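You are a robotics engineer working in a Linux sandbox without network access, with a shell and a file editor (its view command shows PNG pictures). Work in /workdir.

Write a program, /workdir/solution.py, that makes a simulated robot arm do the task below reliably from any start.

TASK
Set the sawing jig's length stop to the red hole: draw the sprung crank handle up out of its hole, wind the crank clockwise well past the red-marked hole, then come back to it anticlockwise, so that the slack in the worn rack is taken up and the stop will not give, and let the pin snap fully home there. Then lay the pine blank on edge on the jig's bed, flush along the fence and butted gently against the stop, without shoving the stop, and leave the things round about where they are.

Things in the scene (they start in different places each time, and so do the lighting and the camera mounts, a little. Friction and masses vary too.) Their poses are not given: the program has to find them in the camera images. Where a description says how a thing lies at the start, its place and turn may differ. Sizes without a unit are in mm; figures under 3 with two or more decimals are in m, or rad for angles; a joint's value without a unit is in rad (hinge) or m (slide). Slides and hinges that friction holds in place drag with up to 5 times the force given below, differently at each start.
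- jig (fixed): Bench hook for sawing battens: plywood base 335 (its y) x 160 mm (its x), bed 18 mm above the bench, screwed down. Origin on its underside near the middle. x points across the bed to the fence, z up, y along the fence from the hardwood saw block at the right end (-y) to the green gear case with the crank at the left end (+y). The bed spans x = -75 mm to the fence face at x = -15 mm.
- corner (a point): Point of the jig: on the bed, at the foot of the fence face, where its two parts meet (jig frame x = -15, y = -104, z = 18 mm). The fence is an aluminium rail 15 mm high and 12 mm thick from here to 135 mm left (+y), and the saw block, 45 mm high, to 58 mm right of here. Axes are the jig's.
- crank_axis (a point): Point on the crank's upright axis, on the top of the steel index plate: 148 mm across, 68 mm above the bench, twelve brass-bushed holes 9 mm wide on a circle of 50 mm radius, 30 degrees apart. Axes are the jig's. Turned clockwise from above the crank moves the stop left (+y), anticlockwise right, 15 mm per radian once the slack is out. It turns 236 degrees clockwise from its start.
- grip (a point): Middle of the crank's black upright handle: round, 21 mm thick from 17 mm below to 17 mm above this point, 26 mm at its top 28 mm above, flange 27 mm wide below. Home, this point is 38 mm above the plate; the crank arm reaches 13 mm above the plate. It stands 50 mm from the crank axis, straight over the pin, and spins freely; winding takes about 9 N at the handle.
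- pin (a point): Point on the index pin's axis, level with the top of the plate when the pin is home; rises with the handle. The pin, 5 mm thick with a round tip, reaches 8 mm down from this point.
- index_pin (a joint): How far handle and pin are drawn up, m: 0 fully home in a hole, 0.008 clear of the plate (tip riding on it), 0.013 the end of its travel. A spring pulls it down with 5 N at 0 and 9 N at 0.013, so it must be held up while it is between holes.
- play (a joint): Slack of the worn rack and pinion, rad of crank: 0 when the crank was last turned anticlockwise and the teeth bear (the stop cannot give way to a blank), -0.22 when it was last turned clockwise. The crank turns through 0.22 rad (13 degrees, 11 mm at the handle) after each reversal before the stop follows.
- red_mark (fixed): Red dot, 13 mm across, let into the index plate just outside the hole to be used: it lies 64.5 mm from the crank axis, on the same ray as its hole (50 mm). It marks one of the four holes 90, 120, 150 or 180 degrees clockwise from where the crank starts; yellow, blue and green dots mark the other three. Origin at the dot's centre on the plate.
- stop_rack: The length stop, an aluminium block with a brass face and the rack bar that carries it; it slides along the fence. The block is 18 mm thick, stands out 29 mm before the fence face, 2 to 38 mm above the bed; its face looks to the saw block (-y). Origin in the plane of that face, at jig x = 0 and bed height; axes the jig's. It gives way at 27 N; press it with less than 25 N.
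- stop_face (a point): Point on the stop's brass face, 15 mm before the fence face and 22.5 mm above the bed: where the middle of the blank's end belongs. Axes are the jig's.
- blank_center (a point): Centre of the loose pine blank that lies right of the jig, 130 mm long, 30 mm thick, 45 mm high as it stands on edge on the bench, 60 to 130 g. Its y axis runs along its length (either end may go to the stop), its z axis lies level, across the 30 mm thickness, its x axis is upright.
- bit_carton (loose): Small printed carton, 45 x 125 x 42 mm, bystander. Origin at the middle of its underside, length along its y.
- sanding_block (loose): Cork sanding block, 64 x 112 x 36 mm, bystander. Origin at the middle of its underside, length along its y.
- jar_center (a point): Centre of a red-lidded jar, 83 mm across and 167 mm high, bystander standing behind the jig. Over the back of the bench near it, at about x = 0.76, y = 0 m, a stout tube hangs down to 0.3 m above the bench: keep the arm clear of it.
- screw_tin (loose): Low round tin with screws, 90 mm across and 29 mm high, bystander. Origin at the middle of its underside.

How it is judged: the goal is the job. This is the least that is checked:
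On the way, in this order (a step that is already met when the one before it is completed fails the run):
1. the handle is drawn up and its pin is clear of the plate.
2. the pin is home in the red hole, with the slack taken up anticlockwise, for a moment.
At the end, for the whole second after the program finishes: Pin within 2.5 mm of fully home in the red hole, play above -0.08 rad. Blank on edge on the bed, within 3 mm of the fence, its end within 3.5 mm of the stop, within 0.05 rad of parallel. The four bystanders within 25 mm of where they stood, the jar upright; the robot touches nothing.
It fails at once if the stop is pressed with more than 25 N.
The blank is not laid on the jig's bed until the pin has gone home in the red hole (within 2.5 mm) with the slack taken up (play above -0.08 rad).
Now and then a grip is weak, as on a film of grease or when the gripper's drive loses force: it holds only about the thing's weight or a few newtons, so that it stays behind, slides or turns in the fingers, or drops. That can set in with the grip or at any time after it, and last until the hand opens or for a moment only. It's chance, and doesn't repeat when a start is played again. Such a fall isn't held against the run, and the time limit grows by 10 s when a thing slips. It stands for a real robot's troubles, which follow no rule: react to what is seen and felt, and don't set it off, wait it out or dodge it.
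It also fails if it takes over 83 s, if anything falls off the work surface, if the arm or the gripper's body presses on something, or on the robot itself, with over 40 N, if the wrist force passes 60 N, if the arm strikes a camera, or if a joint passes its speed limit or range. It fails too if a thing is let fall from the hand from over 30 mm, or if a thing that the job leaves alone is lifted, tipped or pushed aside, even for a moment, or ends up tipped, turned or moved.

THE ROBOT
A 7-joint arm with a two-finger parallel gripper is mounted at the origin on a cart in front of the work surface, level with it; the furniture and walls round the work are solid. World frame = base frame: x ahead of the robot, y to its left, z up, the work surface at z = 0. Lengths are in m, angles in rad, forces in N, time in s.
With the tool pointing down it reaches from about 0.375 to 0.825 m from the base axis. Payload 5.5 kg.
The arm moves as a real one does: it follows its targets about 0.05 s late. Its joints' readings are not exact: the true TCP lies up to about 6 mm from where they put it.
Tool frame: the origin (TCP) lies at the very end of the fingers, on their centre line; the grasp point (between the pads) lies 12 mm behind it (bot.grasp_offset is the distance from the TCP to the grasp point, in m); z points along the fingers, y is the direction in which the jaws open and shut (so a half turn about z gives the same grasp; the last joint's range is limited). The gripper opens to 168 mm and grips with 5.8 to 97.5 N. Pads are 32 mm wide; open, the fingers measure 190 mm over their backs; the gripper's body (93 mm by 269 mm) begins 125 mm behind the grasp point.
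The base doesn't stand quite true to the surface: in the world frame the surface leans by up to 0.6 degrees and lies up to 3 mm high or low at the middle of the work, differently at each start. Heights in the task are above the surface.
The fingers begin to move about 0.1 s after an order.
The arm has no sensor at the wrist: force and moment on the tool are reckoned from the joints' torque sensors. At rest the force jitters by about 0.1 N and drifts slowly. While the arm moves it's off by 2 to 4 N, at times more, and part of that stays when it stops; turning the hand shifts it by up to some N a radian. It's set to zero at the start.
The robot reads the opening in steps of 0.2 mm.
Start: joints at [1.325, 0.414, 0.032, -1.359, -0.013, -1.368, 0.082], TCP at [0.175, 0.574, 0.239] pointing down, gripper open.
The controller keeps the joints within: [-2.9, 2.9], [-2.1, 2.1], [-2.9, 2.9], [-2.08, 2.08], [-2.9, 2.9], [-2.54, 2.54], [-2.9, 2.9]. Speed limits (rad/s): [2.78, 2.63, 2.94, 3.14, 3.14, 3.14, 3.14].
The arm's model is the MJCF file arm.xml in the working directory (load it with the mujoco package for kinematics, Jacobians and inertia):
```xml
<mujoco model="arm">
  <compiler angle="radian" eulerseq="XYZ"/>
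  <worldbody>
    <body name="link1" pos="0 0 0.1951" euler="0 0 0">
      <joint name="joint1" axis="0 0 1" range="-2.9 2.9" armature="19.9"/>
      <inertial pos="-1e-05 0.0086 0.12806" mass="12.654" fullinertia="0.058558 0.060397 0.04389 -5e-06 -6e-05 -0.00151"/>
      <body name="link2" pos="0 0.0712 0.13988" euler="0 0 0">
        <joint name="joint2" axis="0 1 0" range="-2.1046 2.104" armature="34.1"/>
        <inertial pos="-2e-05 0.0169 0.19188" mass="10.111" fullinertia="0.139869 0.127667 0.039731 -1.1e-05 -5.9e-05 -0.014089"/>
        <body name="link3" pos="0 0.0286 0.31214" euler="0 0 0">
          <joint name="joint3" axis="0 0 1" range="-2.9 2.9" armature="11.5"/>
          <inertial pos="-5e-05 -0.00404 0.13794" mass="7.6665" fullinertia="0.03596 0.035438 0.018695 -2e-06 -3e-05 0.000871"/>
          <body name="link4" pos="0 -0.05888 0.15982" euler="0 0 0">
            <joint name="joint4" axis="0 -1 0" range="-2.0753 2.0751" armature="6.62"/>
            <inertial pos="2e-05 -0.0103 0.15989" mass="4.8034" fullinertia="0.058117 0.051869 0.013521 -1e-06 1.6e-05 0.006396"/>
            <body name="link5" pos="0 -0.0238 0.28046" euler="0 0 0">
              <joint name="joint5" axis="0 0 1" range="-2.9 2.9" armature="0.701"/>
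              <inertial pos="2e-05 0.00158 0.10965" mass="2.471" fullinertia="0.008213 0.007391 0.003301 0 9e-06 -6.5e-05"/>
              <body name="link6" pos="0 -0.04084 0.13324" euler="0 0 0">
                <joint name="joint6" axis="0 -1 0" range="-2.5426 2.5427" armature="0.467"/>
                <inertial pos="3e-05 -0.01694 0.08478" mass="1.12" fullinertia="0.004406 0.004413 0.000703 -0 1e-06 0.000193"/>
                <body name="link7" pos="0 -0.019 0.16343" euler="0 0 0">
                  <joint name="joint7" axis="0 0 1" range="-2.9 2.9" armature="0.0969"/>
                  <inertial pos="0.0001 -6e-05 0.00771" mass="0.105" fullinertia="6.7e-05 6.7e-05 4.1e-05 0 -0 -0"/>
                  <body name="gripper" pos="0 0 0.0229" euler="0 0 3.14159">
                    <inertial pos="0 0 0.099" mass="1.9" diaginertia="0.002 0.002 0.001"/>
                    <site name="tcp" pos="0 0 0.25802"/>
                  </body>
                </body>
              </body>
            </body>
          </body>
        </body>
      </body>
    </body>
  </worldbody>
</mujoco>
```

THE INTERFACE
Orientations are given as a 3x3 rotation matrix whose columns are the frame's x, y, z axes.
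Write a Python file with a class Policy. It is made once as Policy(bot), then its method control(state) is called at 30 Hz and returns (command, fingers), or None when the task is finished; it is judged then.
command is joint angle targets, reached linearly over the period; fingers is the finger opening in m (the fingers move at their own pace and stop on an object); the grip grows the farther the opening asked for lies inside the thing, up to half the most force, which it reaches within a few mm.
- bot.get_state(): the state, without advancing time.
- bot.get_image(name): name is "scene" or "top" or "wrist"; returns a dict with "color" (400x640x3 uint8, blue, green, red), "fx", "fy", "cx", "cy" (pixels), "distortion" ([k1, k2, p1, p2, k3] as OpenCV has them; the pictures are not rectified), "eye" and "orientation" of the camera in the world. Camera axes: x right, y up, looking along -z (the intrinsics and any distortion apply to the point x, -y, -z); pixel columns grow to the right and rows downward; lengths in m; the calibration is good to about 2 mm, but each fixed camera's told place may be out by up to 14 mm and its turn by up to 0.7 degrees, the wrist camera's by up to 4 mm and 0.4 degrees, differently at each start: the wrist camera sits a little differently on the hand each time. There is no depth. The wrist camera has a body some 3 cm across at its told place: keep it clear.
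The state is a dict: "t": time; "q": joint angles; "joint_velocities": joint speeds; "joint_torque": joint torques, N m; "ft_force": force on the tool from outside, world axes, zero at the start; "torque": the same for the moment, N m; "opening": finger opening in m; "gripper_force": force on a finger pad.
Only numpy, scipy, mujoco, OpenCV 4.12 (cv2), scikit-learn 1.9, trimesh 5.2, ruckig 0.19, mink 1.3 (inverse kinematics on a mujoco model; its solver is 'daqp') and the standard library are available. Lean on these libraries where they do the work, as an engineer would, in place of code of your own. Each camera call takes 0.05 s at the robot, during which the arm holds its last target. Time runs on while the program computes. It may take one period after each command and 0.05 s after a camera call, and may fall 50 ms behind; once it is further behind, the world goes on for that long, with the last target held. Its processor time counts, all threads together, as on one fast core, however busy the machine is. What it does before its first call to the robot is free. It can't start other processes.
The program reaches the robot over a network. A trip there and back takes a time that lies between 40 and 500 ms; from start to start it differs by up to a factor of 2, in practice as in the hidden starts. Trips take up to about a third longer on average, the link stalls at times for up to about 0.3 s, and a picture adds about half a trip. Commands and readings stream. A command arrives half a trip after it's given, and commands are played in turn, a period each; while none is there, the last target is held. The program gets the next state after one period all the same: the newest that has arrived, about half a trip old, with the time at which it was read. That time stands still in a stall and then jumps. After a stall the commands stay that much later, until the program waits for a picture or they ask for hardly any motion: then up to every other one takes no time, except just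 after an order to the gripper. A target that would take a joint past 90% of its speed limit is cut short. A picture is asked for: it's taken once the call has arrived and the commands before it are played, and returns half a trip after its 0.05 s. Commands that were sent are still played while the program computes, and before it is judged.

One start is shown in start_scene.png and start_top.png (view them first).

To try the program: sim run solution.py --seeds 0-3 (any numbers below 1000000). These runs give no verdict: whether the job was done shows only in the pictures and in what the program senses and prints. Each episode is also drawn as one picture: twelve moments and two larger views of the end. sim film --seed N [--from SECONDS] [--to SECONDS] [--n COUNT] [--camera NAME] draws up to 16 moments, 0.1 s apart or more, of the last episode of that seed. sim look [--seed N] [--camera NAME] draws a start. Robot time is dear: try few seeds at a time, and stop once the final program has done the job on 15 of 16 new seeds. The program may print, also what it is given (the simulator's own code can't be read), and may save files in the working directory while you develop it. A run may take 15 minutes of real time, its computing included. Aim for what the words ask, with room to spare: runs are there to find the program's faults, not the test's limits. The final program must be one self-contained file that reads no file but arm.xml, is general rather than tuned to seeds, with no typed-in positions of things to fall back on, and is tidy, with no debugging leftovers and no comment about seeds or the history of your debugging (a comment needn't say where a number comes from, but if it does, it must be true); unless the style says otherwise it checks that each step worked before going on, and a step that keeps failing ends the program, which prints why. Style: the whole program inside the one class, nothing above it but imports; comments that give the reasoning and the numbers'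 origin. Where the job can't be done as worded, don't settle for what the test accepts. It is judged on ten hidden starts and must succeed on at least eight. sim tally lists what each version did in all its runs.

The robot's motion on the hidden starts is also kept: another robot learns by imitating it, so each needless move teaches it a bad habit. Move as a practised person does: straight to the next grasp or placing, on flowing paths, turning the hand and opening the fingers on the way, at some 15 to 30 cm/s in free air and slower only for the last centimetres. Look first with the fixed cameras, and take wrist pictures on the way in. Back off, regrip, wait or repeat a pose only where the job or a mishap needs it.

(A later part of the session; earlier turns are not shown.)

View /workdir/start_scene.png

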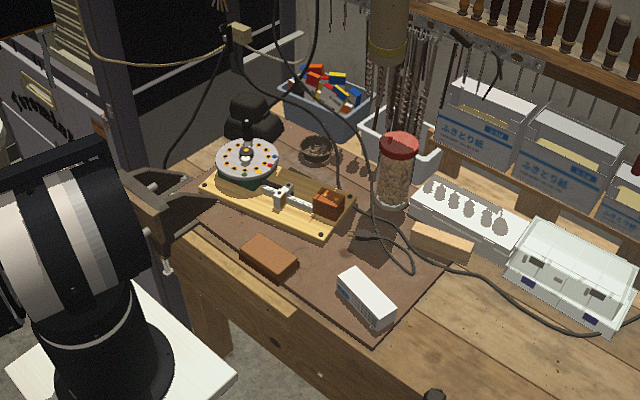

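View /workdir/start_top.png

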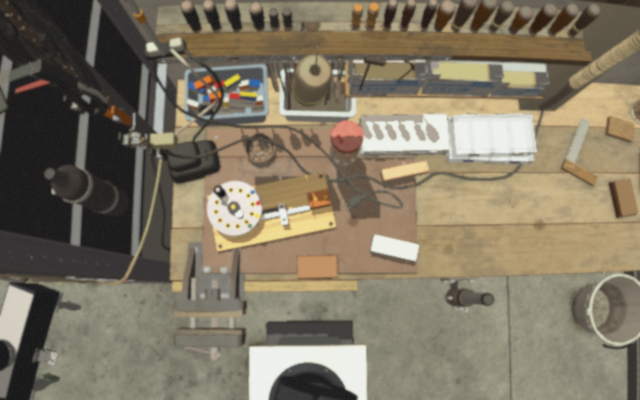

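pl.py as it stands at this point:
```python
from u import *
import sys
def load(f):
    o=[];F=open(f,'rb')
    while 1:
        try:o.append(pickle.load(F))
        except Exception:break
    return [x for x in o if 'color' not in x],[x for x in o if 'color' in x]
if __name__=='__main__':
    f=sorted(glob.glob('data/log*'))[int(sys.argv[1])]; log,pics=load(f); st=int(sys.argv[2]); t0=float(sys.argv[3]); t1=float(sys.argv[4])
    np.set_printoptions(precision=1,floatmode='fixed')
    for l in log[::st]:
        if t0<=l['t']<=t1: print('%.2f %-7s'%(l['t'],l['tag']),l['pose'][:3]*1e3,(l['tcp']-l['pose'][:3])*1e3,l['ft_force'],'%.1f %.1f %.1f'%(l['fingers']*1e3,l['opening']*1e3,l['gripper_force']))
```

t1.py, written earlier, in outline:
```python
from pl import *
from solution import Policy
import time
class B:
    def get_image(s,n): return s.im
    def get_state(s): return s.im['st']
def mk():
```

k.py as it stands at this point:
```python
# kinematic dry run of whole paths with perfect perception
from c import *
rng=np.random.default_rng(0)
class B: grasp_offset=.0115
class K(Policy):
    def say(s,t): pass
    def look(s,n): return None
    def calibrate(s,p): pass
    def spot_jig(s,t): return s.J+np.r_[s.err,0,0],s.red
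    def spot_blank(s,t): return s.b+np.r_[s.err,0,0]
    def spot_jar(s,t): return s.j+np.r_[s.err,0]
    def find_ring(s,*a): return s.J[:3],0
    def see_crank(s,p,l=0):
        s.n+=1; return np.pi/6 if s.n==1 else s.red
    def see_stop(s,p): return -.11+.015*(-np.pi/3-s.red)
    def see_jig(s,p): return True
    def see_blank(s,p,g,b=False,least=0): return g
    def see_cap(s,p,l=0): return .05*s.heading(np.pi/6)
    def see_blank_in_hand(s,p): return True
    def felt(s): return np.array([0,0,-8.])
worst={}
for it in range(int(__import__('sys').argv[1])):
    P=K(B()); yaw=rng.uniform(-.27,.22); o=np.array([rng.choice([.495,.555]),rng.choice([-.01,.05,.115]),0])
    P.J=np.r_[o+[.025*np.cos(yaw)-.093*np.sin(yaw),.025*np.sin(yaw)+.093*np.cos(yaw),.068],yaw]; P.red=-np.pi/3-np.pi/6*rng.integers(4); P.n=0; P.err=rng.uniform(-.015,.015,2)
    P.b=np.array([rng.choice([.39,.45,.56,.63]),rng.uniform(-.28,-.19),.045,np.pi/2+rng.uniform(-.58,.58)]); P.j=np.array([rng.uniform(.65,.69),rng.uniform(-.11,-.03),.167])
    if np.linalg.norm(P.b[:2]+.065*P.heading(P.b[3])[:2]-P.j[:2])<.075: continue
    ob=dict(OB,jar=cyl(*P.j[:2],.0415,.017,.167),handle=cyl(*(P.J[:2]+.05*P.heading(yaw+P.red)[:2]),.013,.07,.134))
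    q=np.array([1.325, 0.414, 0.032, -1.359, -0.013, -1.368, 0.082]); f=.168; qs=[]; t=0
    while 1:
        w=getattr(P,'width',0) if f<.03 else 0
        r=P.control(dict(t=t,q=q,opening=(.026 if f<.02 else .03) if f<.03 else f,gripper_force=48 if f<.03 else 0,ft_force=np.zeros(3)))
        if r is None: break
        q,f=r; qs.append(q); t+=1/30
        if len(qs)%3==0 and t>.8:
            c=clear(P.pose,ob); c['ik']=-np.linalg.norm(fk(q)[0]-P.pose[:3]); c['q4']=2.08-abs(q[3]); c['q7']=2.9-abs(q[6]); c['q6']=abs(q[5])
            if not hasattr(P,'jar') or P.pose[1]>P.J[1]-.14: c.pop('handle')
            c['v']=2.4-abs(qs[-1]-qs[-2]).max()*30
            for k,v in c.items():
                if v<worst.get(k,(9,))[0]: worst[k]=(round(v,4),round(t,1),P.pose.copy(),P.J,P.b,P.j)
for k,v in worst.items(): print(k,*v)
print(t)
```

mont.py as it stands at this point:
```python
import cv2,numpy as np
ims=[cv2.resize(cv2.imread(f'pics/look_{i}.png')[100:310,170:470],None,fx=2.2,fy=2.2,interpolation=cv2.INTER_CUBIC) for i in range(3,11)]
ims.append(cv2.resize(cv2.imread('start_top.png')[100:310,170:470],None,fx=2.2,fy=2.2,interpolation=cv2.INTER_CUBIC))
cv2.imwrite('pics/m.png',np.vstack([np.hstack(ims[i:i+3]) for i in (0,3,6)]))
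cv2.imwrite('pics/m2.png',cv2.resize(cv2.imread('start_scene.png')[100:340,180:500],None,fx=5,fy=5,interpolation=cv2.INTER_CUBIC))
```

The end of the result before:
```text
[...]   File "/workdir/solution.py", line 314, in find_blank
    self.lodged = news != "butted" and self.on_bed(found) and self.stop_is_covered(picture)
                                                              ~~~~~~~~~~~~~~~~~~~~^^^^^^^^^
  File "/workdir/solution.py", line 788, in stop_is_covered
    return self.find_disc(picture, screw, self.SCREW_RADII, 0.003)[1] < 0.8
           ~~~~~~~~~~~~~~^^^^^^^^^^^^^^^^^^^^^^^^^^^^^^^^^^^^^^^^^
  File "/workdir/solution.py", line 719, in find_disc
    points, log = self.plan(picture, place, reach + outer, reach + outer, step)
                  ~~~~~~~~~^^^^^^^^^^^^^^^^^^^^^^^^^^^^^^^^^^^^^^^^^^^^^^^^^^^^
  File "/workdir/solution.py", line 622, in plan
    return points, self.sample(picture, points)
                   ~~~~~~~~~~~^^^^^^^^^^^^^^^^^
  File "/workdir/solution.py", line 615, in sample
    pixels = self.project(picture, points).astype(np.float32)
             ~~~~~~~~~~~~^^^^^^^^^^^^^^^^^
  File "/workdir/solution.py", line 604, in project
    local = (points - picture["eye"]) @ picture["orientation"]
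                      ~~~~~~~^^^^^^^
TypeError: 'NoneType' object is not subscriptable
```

```bash
cd /workdir && python pl.py -2 2 18.6 22.1; sed -i 's/^    def felt(s)/    def stop_is_covered(s,p): return False\n&/' k.py;  python k.py 40 | cut -c1-30
```

```text
18.62 seat_/lower [501.0 -11.1  92.5] [ 0.2  0.5 11.7] [-1.7 -0.2 -1.8] 29.9 29.7 48.7
18.70 seat_/lower [501.0 -11.2  84.9] [ 0.9  0.7 18.9] [-2.0 -0.4 -0.4] 29.9 29.7 48.7
18.77 seat_/lower [500.9 -11.3  76.9] [ 2.2  0.9 24.2] [-1.4 -0.1 -0.8] 29.9 29.7 48.7
18.83 seat_/lower [500.8 -11.4  68.9] [ 2.1  1.1 27.6] [-2.5 -0.1  0.2] 29.9 29.7 48.7
18.91 seat_/lower [500.8 -11.6  61.0] [ 1.6  1.1 26.3] [-0.3  1.7 -0.6] 29.9 29.9 23.7
18.97 seat_/lower [500.7 -11.7  54.2] [ 0.6  1.1 24.8] [-1.6  2.1 -0.5] 29.9 30.1 7.2
19.02 seat_/lower [500.7 -11.7  49.6] [-0.3  1.1 22.2] [-2.5  1.5 -0.8] 29.9 30.1 6.7
19.11 seat_/lower [500.7 -11.6  47.6] [-1.0  0.9 12.3] [-1.2  0.8  0.5] 29.9 30.1 6.7
19.15 seat_/lower [500.8 -10.5  47.0] [-1.3 -0.5  8.1] [-2.0  0.2 -2.3] 29.9 30.1 6.7
19.24 seat_/lower [500.9  -8.9  46.9] [-1.9 -2.5  0.7] [-0.4  0.0 -3.0] 29.9 30.1 6.7
19.30 seat_/lower [501.1  -7.2  46.7] [-2.2 -4.3 -1.2] [-0.6  1.5 -1.7] 29.9 30.1 6.7
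19.37 seat_/lower [501.2  -5.6  46.5] [-1.9 -6.0 -1.2] [-0.1  0.1 -0.5] 29.9 30.1 5.7
19.42 seat_/lower [501.4  -3.9  46.4] [-1.9 -7.5 -1.0] [-0.9 -0.1 -0.9] 29.9 30.1 5.7
19.50 seat_/lower [501.6  -2.4  46.2] [-2.0 -7.4 -0.9] [-1.5  1.2 -1.2] 29.9 30.1 5.7
19.56 seat_/lower [501.6  -1.7  46.1] [-1.9 -6.4 -0.8] [-1.4 -0.3 -2.7] 29.9 30.1 5.7
19.63 seat_/lower [501.6  -1.6  46.1] [-1.7 -4.0 -0.8] [-1.6  0.8 -2.0] 29.9 30.1 5.7
19.71 press/move [501.6  -1.5  46.1] [-1.6 -1.8 -0.8] [-1.9  0.8  0.2] 29.9 30.1 5.7
19.76 press/move [501.6  -0.9  46.1] [-1.5 -1.1 -0.8] [-1.5  0.7 -0.3] 29.9 30.1 5.7
19.82 press/move [501.5  -0.4  46.1] [-1.4 -1.0 -0.8] [-1.6  0.7 -0.8] 29.9 30.1 5.7
19.90 press/move [501.5   0.1  46.1] [-1.2 -1.5 -0.7] [-1.6  0.6 -0.6] 29.9 30.1 5.7
19.98 press/move [501.4   0.7  46.1] [-0.7 -1.9 -0.5] [-1.1  1.1 -0.5] 29.9 30.1 5.7
20.03 press/move [501.3   1.2  46.1] [-0.5 -2.1 -0.5] [-1.5  0.3 -0.9] 29.9 30.1 5.7
20.09 press/move [501.3   1.7  46.1] [-0.4 -2.2 -0.4] [-1.7 -0.4 -1.0] 29.9 30.1 5.7
20.13 press/move [501.2   2.3  46.1] [-0.3 -2.3 -0.4] [-1.3 -0.2 -0.7] 29.9 30.1 5.7
20.23 seat_/move [501.4   2.3  46.0] [-0.3 -2.0 -0.2] [-0.6 -7.3 -0.8] 29.9 30.1 4.0
20.30 seat_/move [501.9   2.3  45.6] [-0.8 -1.6  0.2] [-0.8 -6.1 -1.7] 29.9 30.1 3.1
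20.37 seat_/move [502.4   2.4  45.2] [-1.3 -1.1  0.6] [-1.7 -6.6 -1.8] 29.9 30.1 3.1
20.43 seat_/move [502.9   2.4  44.8] [-1.8 -0.8  1.0] [-2.2 -6.8 -0.3] 29.9 30.1 3.1
20.48 seat_/move [503.4   2.5  44.4] [-2.1 -0.8  1.5] [-2.6 -5.5 -1.6] 29.9 30.1 3.1
20.56 seat_/move [503.7   2.5  44.1] [-1.3 -0.8  2.1] [-1.8 -4.1 -1.4] 29.9 30.1 3.1
20.63 press/move [503.7   2.5  44.1] [-0.6 -0.6  2.4] [-10.5  -1.1   1.1] 29.9 30.1 5.4
20.70 press/move [503.7   2.5  43.7] [-0.6 -0.6  2.3] [-8.8 -1.2  0.6] 29.9 30.1 4.6
20.77 press/move [503.7   2.5  43.2] [-0.6 -0.7  2.3] [-9.2 -2.2  0.6] 29.9 30.1 4.8
20.82 press/move [503.7   2.5  42.6] [-0.6 -0.6  2.7] [-7.7 -2.1  0.3] 29.9 30.1 4.7
20.90 press/move [503.7   2.5  42.1] [-0.7 -0.7  3.1] [-8.1 -2.6  0.8] 29.9 30.1 4.7
20.95 press/move [503.7   2.5  41.6] [-0.6 -0.6  3.5] [-9.5 -2.6  0.8] 29.9 30.1 4.9
21.04 press/move [503.7   2.5  41.0] [-0.6 -0.7  3.5] [-10.7  -3.7   1.0] 29.9 30.1 5.2
21.07 press/move [503.7   2.5  40.5] [-0.6 -0.6  3.8] [-11.5  -3.5   1.4] 29.9 30.1 5.4
21.07 press/move [503.7   2.5  40.0] [-0.6 -0.6  4.4] [-11.5  -3.5   1.4] 29.9 30.1 5.4
21.07 press/move [503.7   2.5  39.4] [-0.6 -0.6  4.9] [-11.5  -3.5   1.4] 29.9 30.1 5.4
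21.07 press/move [503.7   2.5  38.9] [-0.6 -0.6  5.4] [-11.5  -3.5   1.4] 29.9 30.1 5.4
21.38 press/move [503.7   2.5  38.4] [-0.6 -0.6  4.8] [-13.5  -4.4   3.1] 29.9 30.1 6.1
21.44 press/move [503.7   2.5  38.1] [-0.6 -0.6  5.0] [-15.6  -4.8   4.2] 29.9 30.1 7.1
21.50 relea/hold [503.7   2.5  38.1] [-0.6 -0.6  4.8] [-18.3  -3.8   9.4] 50.0 30.1 8.0
21.56 relea/hold [503.7   2.5  38.1] [-0.6 -0.6  4.6] [-20.0   0.0  15.8] 50.0 30.1 8.7
21.63 relea/hold [503.7   2.5  38.1] [-0.6 -0.6  4.2] [-22.0   0.2  17.8] 50.0 30.1 9.6
21.71 relea/hold [503.7   2.5  38.1] [-0.6 -0.5  3.7] [-23.2  -0.2  19.4] 50.0 30.2 10.2
21.76 relea/hold [503.7   2.5  38.1] [-0.6 -0.5  3.4] [-22.6  -0.2  19.5] 50.0 30.2 10.1
21.83 relea/hold [503.7   2.5  38.1] [-0.6 -0.5  2.9] [-22.0  -0.2  17.6] 50.0 30.2 9.7
21.90 relea/hold [503.7   2.5  38.1] [-0.6 -0.5  2.8] [-22.1  -0.2  18.5] 50.0 30.1 9.7
21.96 go_to/move [503.7   2.5  38.2] [ 2.2 -0.2  2.8] [-1.4  1.7 -0.8] 50.0 36.2 0.0
22.03 go_to/move [503.7   2.5  38.8] [3.4 0.0 2.1] [-3.7  1.0 -0.9] 50.0 46.8 0.0
22.09 go_to/move [503.7   2.5  41.2] [ 3.3  0.2 -0.6] [-2.0  1.2 -1.6] 50.0 49.1 0.0
tube 0.0127 6.0 [0.6497 0.0559
block 0.0325 4.2 [0.627  0.230
gun 0.0289 2.3 [0.4808 0.1821 
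cab 0.033 0.9 [0.1523 0.3919 0
jar 0.008 20.7 [ 0.5306 -0.014
ik -0.0004 13.1 [ 0.3857 -0.18
q4 0.0247 13.6 [ 0.3896 -0.194
q7 0.3281 13.4 [ 0.3976 -0.263
q6 0.7355 14.8 [ 0.39   -0.214
v 0.993 1.3 [0.1986 0.2773 0.2
handle 0.0599 11.8 [ 0.5127 -0
22.166666666666927
```

```bash
cd /workdir && awk 'length>110{print FNR": "length}' solution.py; sim run solution.py --seeds 204-207 | grep -v drawn
```

```text
seed 204: ran (25.09 s, 0.2 s of it while the program computed)
  peaks (forces smoothed over 0.04 s; joint_speed as a share of its limit): {'wrist_N': 15.61, 'joint_speed': 0.43}
  printed:
     13.4 s  pin -0.1 mm from the red hole's centre, stop +0.4 mm from its mark
     23.6 s  blank -0.4 mm from the fence, +0.7 mm from the stop, -0.007 rad askew
     23.6 s  done
seed 205: ran (27.17 s, 0.15 s of it while the program computed)
  peaks (forces smoothed over 0.04 s; joint_speed as a share of its limit): {'wrist_N': 18.32, 'joint_speed': 0.42}
  printed:
     14.8 s  pin +0.2 mm from the red hole's centre, stop +0.2 mm from its mark
     25.8 s  blank +0.5 mm from the fence, -0.5 mm from the stop, -0.001 rad askew
     25.8 s  done
seed 206: ran (25.39 s, 0.26 s of it while the program computed)
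  peaks (forces smoothed over 0.04 s; joint_speed as a share of its limit): {'wrist_N': 18.97, 'joint_speed': 0.4}
  printed:
     13.3 s  pin -0.5 mm from the red hole's centre, stop +0.6 mm from its mark
     24.0 s  blank -0.5 mm from the fence, +1.9 mm from the stop, +0.005 rad askew
     24.0 s  done
seed 207: ran (25.29 s, 0.07 s of it while the program computed)
  peaks (forces smoothed over 0.04 s; joint_speed as a share of its limit): {'wrist_N': 26.02, 'joint_speed': 0.4}
  printed:
     13.0 s  pin -1.5 mm from the red hole's centre, stop +0.2 mm from its mark
     23.9 s  blank -0.3 mm from the fence, -0.7 mm from the stop, -0.001 rad askew
     23.9 s  done
4 run
```

```bash
cd /workdir && sim run solution.py --seeds 208-211 | grep -v drawn; cat > ends.py <<'EOF'
import cv2,glob,sys,os,numpy as np
o=[]
for s in range(int(sys.argv[1]),int(sys.argv[2])+1):
    I=cv2.imread(max(glob.glob(f'pics/film_*_{s}.png'),key=os.path.getmtime))[675:985,130:530]
    I=cv2.resize(I,None,fx=1.2,fy=1.2,interpolation=cv2.INTER_CUBIC); cv2.putText(I,str(s),(5,50),0,.8,(0,0,255),2); o.append(I)
cv2.imwrite('pics/m.png',np.vstack([np.hstack(o[i:i+4]) for i in range(0,len(o),4)]))
EOF
python ends.py 204 211
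```

View /workdir/pics/m.png

```text
seed 208: ran (26.23 s, 0.24 s of it while the program computed)
  peaks (forces smoothed over 0.04 s; joint_speed as a share of its limit): {'wrist_N': 16.74, 'joint_speed': 0.39}
  printed:
     14.4 s  pin -0.5 mm from the red hole's centre, stop -0.3 mm from its mark
     24.8 s  blank -0.1 mm from the fence, -1.5 mm from the stop, +0.014 rad askew
     24.8 s  done
seed 209: ran (24.91 s, 0.2 s of it while the program computed)
  peaks (forces smoothed over 0.04 s; joint_speed as a share of its limit): {'wrist_N': 16.42, 'joint_speed': 0.43}
  printed:
     13.2 s  pin +0.0 mm from the red hole's centre, stop +0.0 mm from its mark
     23.5 s  blank -1.6 mm from the fence, +0.5 mm from the stop, +0.001 rad askew
     23.5 s  done
seed 210: ran (26.95 s, 0.07 s of it while the program computed)
  peaks (forces smoothed over 0.04 s; joint_speed as a share of its limit): {'wrist_N': 17.29, 'joint_speed': 0.4}
  printed:
     14.3 s  pin -0.2 mm from the red hole's centre, stop -0.1 mm from its mark
     25.6 s  blank -0.5 mm from the fence, -0.7 mm from the stop, -0.008 rad askew
     25.6 s  done
seed 211: ran (24.29 s, 0.23 s of it while the program computed)
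  peaks (forces smoothed over 0.04 s; joint_speed as a share of its limit): {'wrist_N': 17.74, 'joint_speed': 0.4}
  printed:
     13.2 s  pin -0.6 mm from the red hole's centre, stop +0.4 mm from its mark
     22.9 s  blank -0.3 mm from the fence, +1.5 mm from the stop, +0.000 rad askew
     22.9 s  done
4 run
```

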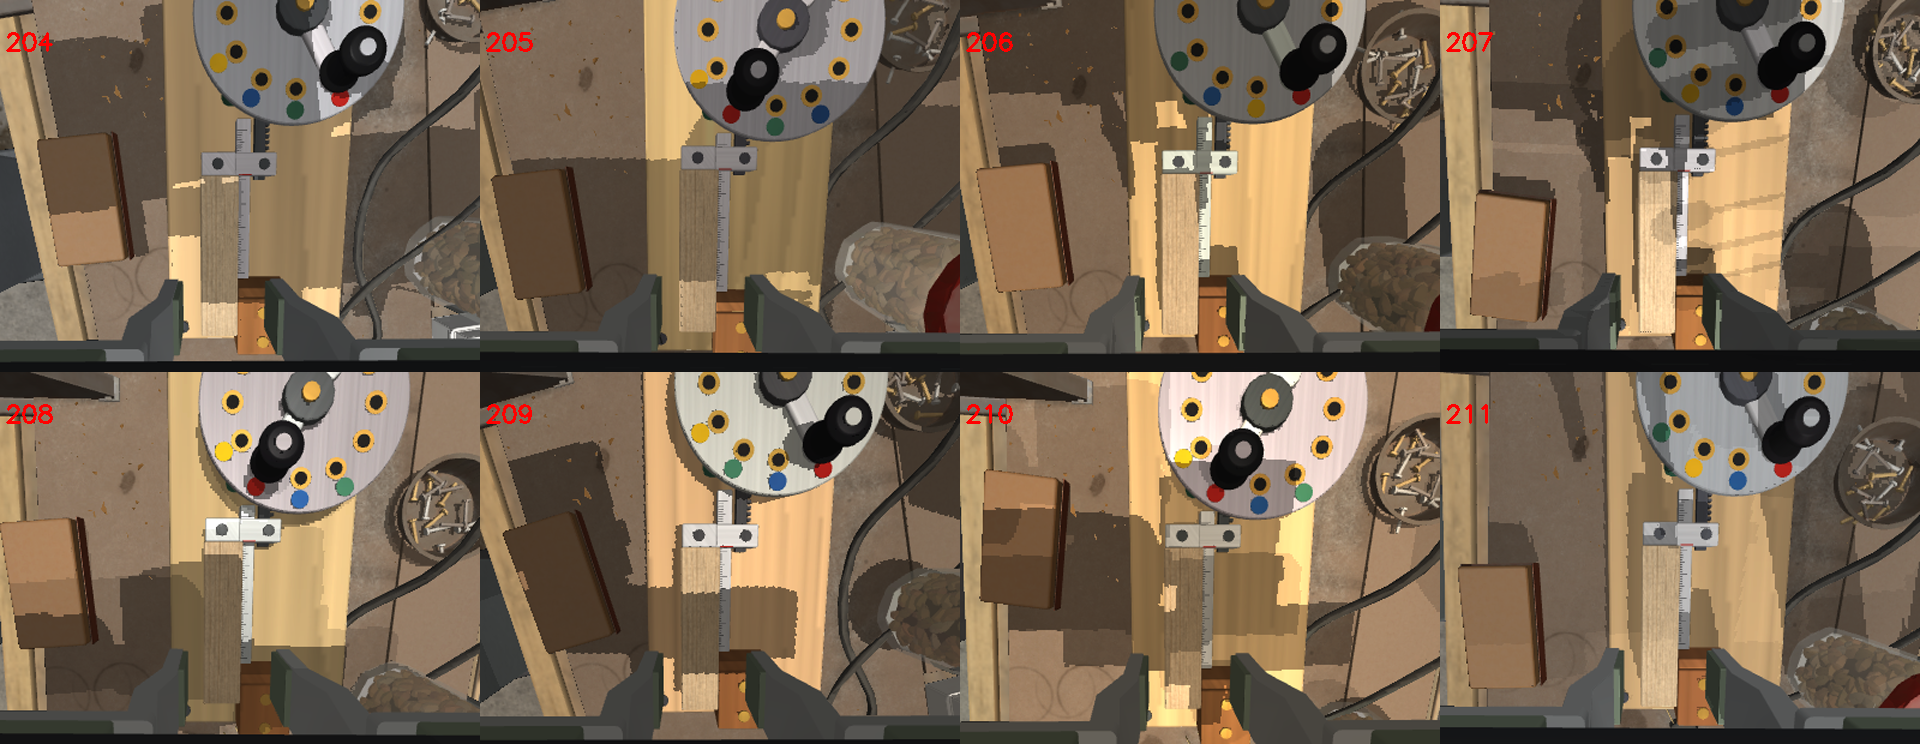

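```bash
cd /workdir && cat > t10.py <<'EOF'
from t1 import *
for f in sorted(glob.glob('data/log*'))[-14:]:
    log,pics=load(f); P,look=mk(); P.say=lambda t:0
    i=[k for k,p in enumerate(pics) if 'stop_y' in p['keep']][0]-1
    rays=[]
    try:
      for im in (pics[i],pics[-2],pics[-1]):
        P.__dict__.update(im['keep']); p=look(im)
        try: c=P.see_cap(p)+[0,0,P.CAP_Z]
        except Exception: continue
        e=P.off_jig(p['eye']); d=(c-e)/np.linalg.norm(c-e); rays.append((e,d,c))
      A=sum(np.eye(3)-np.outer(d,d) for e,d,c in rays); b=sum((np.eye(3)-np.outer(d,d))@e for e,d,c in rays)
      x=np.linalg.solve(A,b); print(f[-8:-4],len(rays),'baseline %.0f'%(1e3*np.linalg.norm(rays[0][0]-rays[-1][0])),'cap above home %.1f mm'%((x[2]-P.CAP_Z)*1e3),'radius',[round(np.hypot(*c[:2])*1e3,1) for e,d,c in rays])
    except Exception as e: print(f[-8:-4],e)
EOF
python t10.py
```

```bash
cd /workdir && sim run solution.py --seeds 212-215 | grep -v drawn
```

```text
1443 2 baseline 82 cap above home -0.9 mm radius [np.float64(50.4), np.float64(50.4)]
5869 3 baseline 71 cap above home -0.6 mm radius [np.float64(50.2), np.float64(50.3), np.float64(50.3)]
0626 3 baseline 56 cap above home -0.6 mm radius [np.float64(50.6), np.float64(50.6), np.float64(50.8)]
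3148 2 baseline 48 cap above home -0.0 mm radius [np.float64(50.4), np.float64(50.4)]
5099 3 baseline 51 cap above home -0.5 mm radius [np.float64(51.1), np.float64(51.2), np.float64(51.3)]
7073 1 baseline 0 cap above home 306.7 mm radius [np.float64(50.2)]
6057 3 baseline 56 cap above home -0.5 mm radius [np.float64(50.6), np.float64(50.6), np.float64(50.7)]
2851 2 baseline 48 cap above home -0.0 mm radius [np.float64(50.4), np.float64(50.4)]
8766 3 baseline 71 cap above home -0.5 mm radius [np.float64(50.0), np.float64(50.2), np.float64(50.2)]
8567 2 baseline 54 cap above home 0.3 mm radius [np.float64(50.7), np.float64(50.7)]
8411 3 baseline 54 cap above home -0.8 mm radius [np.float64(50.2), np.float64(50.3), np.float64(50.3)]
9255 2 baseline 79 cap above home -0.7 mm radius [np.float64(50.2), np.float64(50.2)]
8165 3 baseline 64 cap above home -1.4 mm radius [np.float64(50.0), np.float64(50.3), np.float64(50.4)]
3003 3 baseline 52 cap above home -0.6 mm radius [np.float64(51.1), np.float64(51.2), np.float64(51.3)]
```

```text
seed 212: ran (24.9 s, 0.08 s of it while the program computed)
  peaks (forces smoothed over 0.04 s; joint_speed as a share of its limit): {'wrist_N': 16.7, 'joint_speed': 0.4}
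  printed:
     12.7 s  pin -0.7 mm from the red hole's centre, stop +0.3 mm from its mark
     23.5 s  blank +0.4 mm from the fence, +1.8 mm from the stop, +0.003 rad askew
     23.5 s  done
seed 213: ran (24.17 s, 0.12 s of it while the program computed)
  peaks (forces smoothed over 0.04 s; joint_speed as a share of its limit): {'wrist_N': 17.71, 'joint_speed': 0.37}
  printed:
     12.8 s  pin -0.4 mm from the red hole's centre, stop +0.1 mm from its mark
     22.8 s  blank +0.3 mm from the fence, -1.5 mm from the stop, +0.001 rad askew
     22.8 s  done
seed 214: ran (31.76 s, 0.33 s of it while the program computed)
  peaks (forces smoothed over 0.04 s; joint_speed as a share of its limit): {'wrist_N': 16.04, 'joint_speed': 0.41}
  printed:
     14.6 s  pin -0.1 mm from the red hole's centre, stop +0.4 mm from its mark
     18.3 s  the grip has weakened: putting the blank back
     30.3 s  blank -0.1 mm from the fence, -1.0 mm from the stop, -0.007 rad askew
     30.3 s  done
seed 215: ran (26.16 s, 0.13 s of it while the program computed)
  peaks (forces smoothed over 0.04 s; joint_speed as a share of its limit): {'wrist_N': 16.45, 'joint_speed': 0.42}
  printed:
     15.0 s  pin -1.5 mm from the red hole's centre, stop -0.6 mm from its mark
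     24.7 s  blank -0.6 mm from the fence, -0.3 mm from the stop, -0.002 rad askew
     24.7 s  done
4 run
```

```bash
cd /workdir && sim run solution.py --seeds 216-219 | grep -v drawn; python ends.py 212 219; sim tally | tail -9
```

View /workdir/pics/m.png

```text
seed 216: ran (26.87 s, 0.13 s of it while the program computed)
  peaks (forces smoothed over 0.04 s; joint_speed as a share of its limit): {'wrist_N': 23.15, 'joint_speed': 0.37}
  printed:
     14.3 s  pin -0.3 mm from the red hole's centre, stop -0.1 mm from its mark
     25.4 s  blank -0.6 mm from the fence, -1.1 mm from the stop, -0.002 rad askew
     25.4 s  done
seed 217: ran (27.56 s, 0.14 s of it while the program computed)
  peaks (forces smoothed over 0.04 s; joint_speed as a share of its limit): {'wrist_N': 17.42, 'joint_speed': 0.36}
  printed:
     15.1 s  pin -0.1 mm from the red hole's centre, stop -0.3 mm from its mark
     26.1 s  blank -0.5 mm from the fence, -0.6 mm from the stop, -0.012 rad askew
     26.1 s  done
seed 218: ran (26.1 s, 0.25 s of it while the program computed)
  peaks (forces smoothed over 0.04 s; joint_speed as a share of its limit): {'wrist_N': 16.72, 'joint_speed': 0.39}
  printed:
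     14.2 s  pin -0.5 mm from the red hole's centre, stop +0.2 mm from its mark
     24.7 s  blank -0.4 mm from the fence, -0.4 mm from the stop, -0.005 rad askew
     24.7 s  done
seed 219: ran (35.08 s, 0.22 s of it while the program computed)
  peaks (forces smoothed over 0.04 s; joint_speed as a share of its limit): {'wrist_N': 16.49, 'joint_speed': 0.39}
  printed:
     14.5 s  pin +0.8 mm from the red hole's centre, stop +0.0 mm from its mark
     26.1 s  blank -0.4 mm from the fence, -3.9 mm from the stop, -0.006 rad askew
     33.7 s  blank -0.5 mm from the fence, -0.5 mm from the stop, -0.006 rad askew
     33.7 s  done
4 run
version 8, dev.py: 4 runs, on seeds 103-106; peak wrist force 71 N, highest fall 49 mm, largest shift of a thing to be left alone 0 mm
version 9, dev.py: 5 runs, on seeds 104-108; peak wrist force 61 N, highest fall 52 mm, largest shift of a thing to be left alone 26 mm
version 10, dev.py: 4 runs, on seeds 110-113; peak wrist force 25 N, highest fall 0 mm, largest shift of a thing to be left alone 0 mm
version 11, dev.py: 4 runs, on seeds 111-112,114-115; peak wrist force 21 N, highest fall 0 mm, largest shift of a thing to be left alone 0 mm
version 12, solution.py: 4 runs, on seeds 200-203; peak wrist force 26 N, highest fall 0 mm, largest shift of a thing to be left alone 0 mm
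version 13, dev.py: 1 runs, on seeds 201; peak wrist force 24 N, highest fall 0 mm, largest shift of a thing to be left alone 0 mm
version 14, dev.py: 1 runs, on seeds 201; peak wrist force 18 N, highest fall 0 mm, largest shift of a thing to be left alone 0 mm
version 15, dev.py: 2 runs, on seeds 110,202; peak wrist force 29 N, highest fall 0 mm, largest shift of a thing to be left alone 0 mm
version 16, solution.py as it stands: 16 runs, on seeds 204-219; peak wrist force 26 N, highest fall 0 mm, largest shift of a thing to be left alone 0 mm
```

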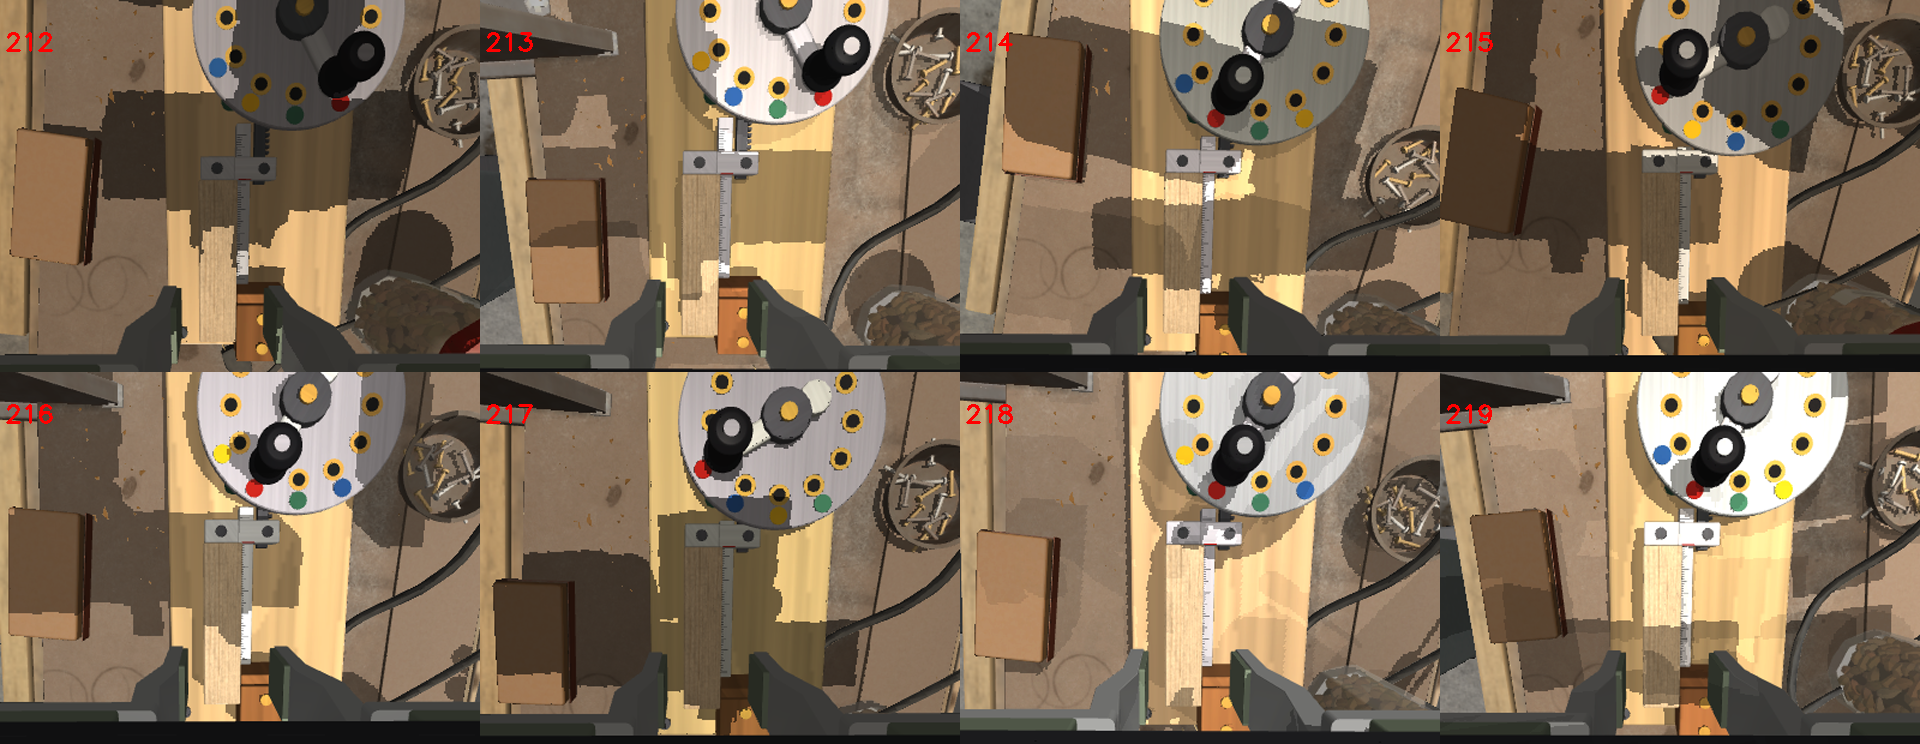

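```bash
cd /workdir && grep -n -i -E "seed|debug|open\(|pickle|print\(" solution.py; python - <<'EOF'
import ast,re
s=open('solution.py').read(); t=ast.parse(s)
print([type(n).__name__ for n in t.body])
c=t.body[-1]
names=[n.name for n in c.body if isinstance(n,ast.FunctionDef)]+[n.targets[0].id for n in c.body if isinstance(n,ast.Assign)]
print('unused:',[n for n in names if len(re.findall(r'\b'+n+r'\b',s))<2])
EOF
```

```text
99:        print(f"{self.state['t']:5.1f} s  {text}")
['Import', 'Import', 'Import', 'Import', 'Import', 'ImportFrom', 'ImportFrom', 'ImportFrom', 'ClassDef']
unused: ['__init__', 'control']
```

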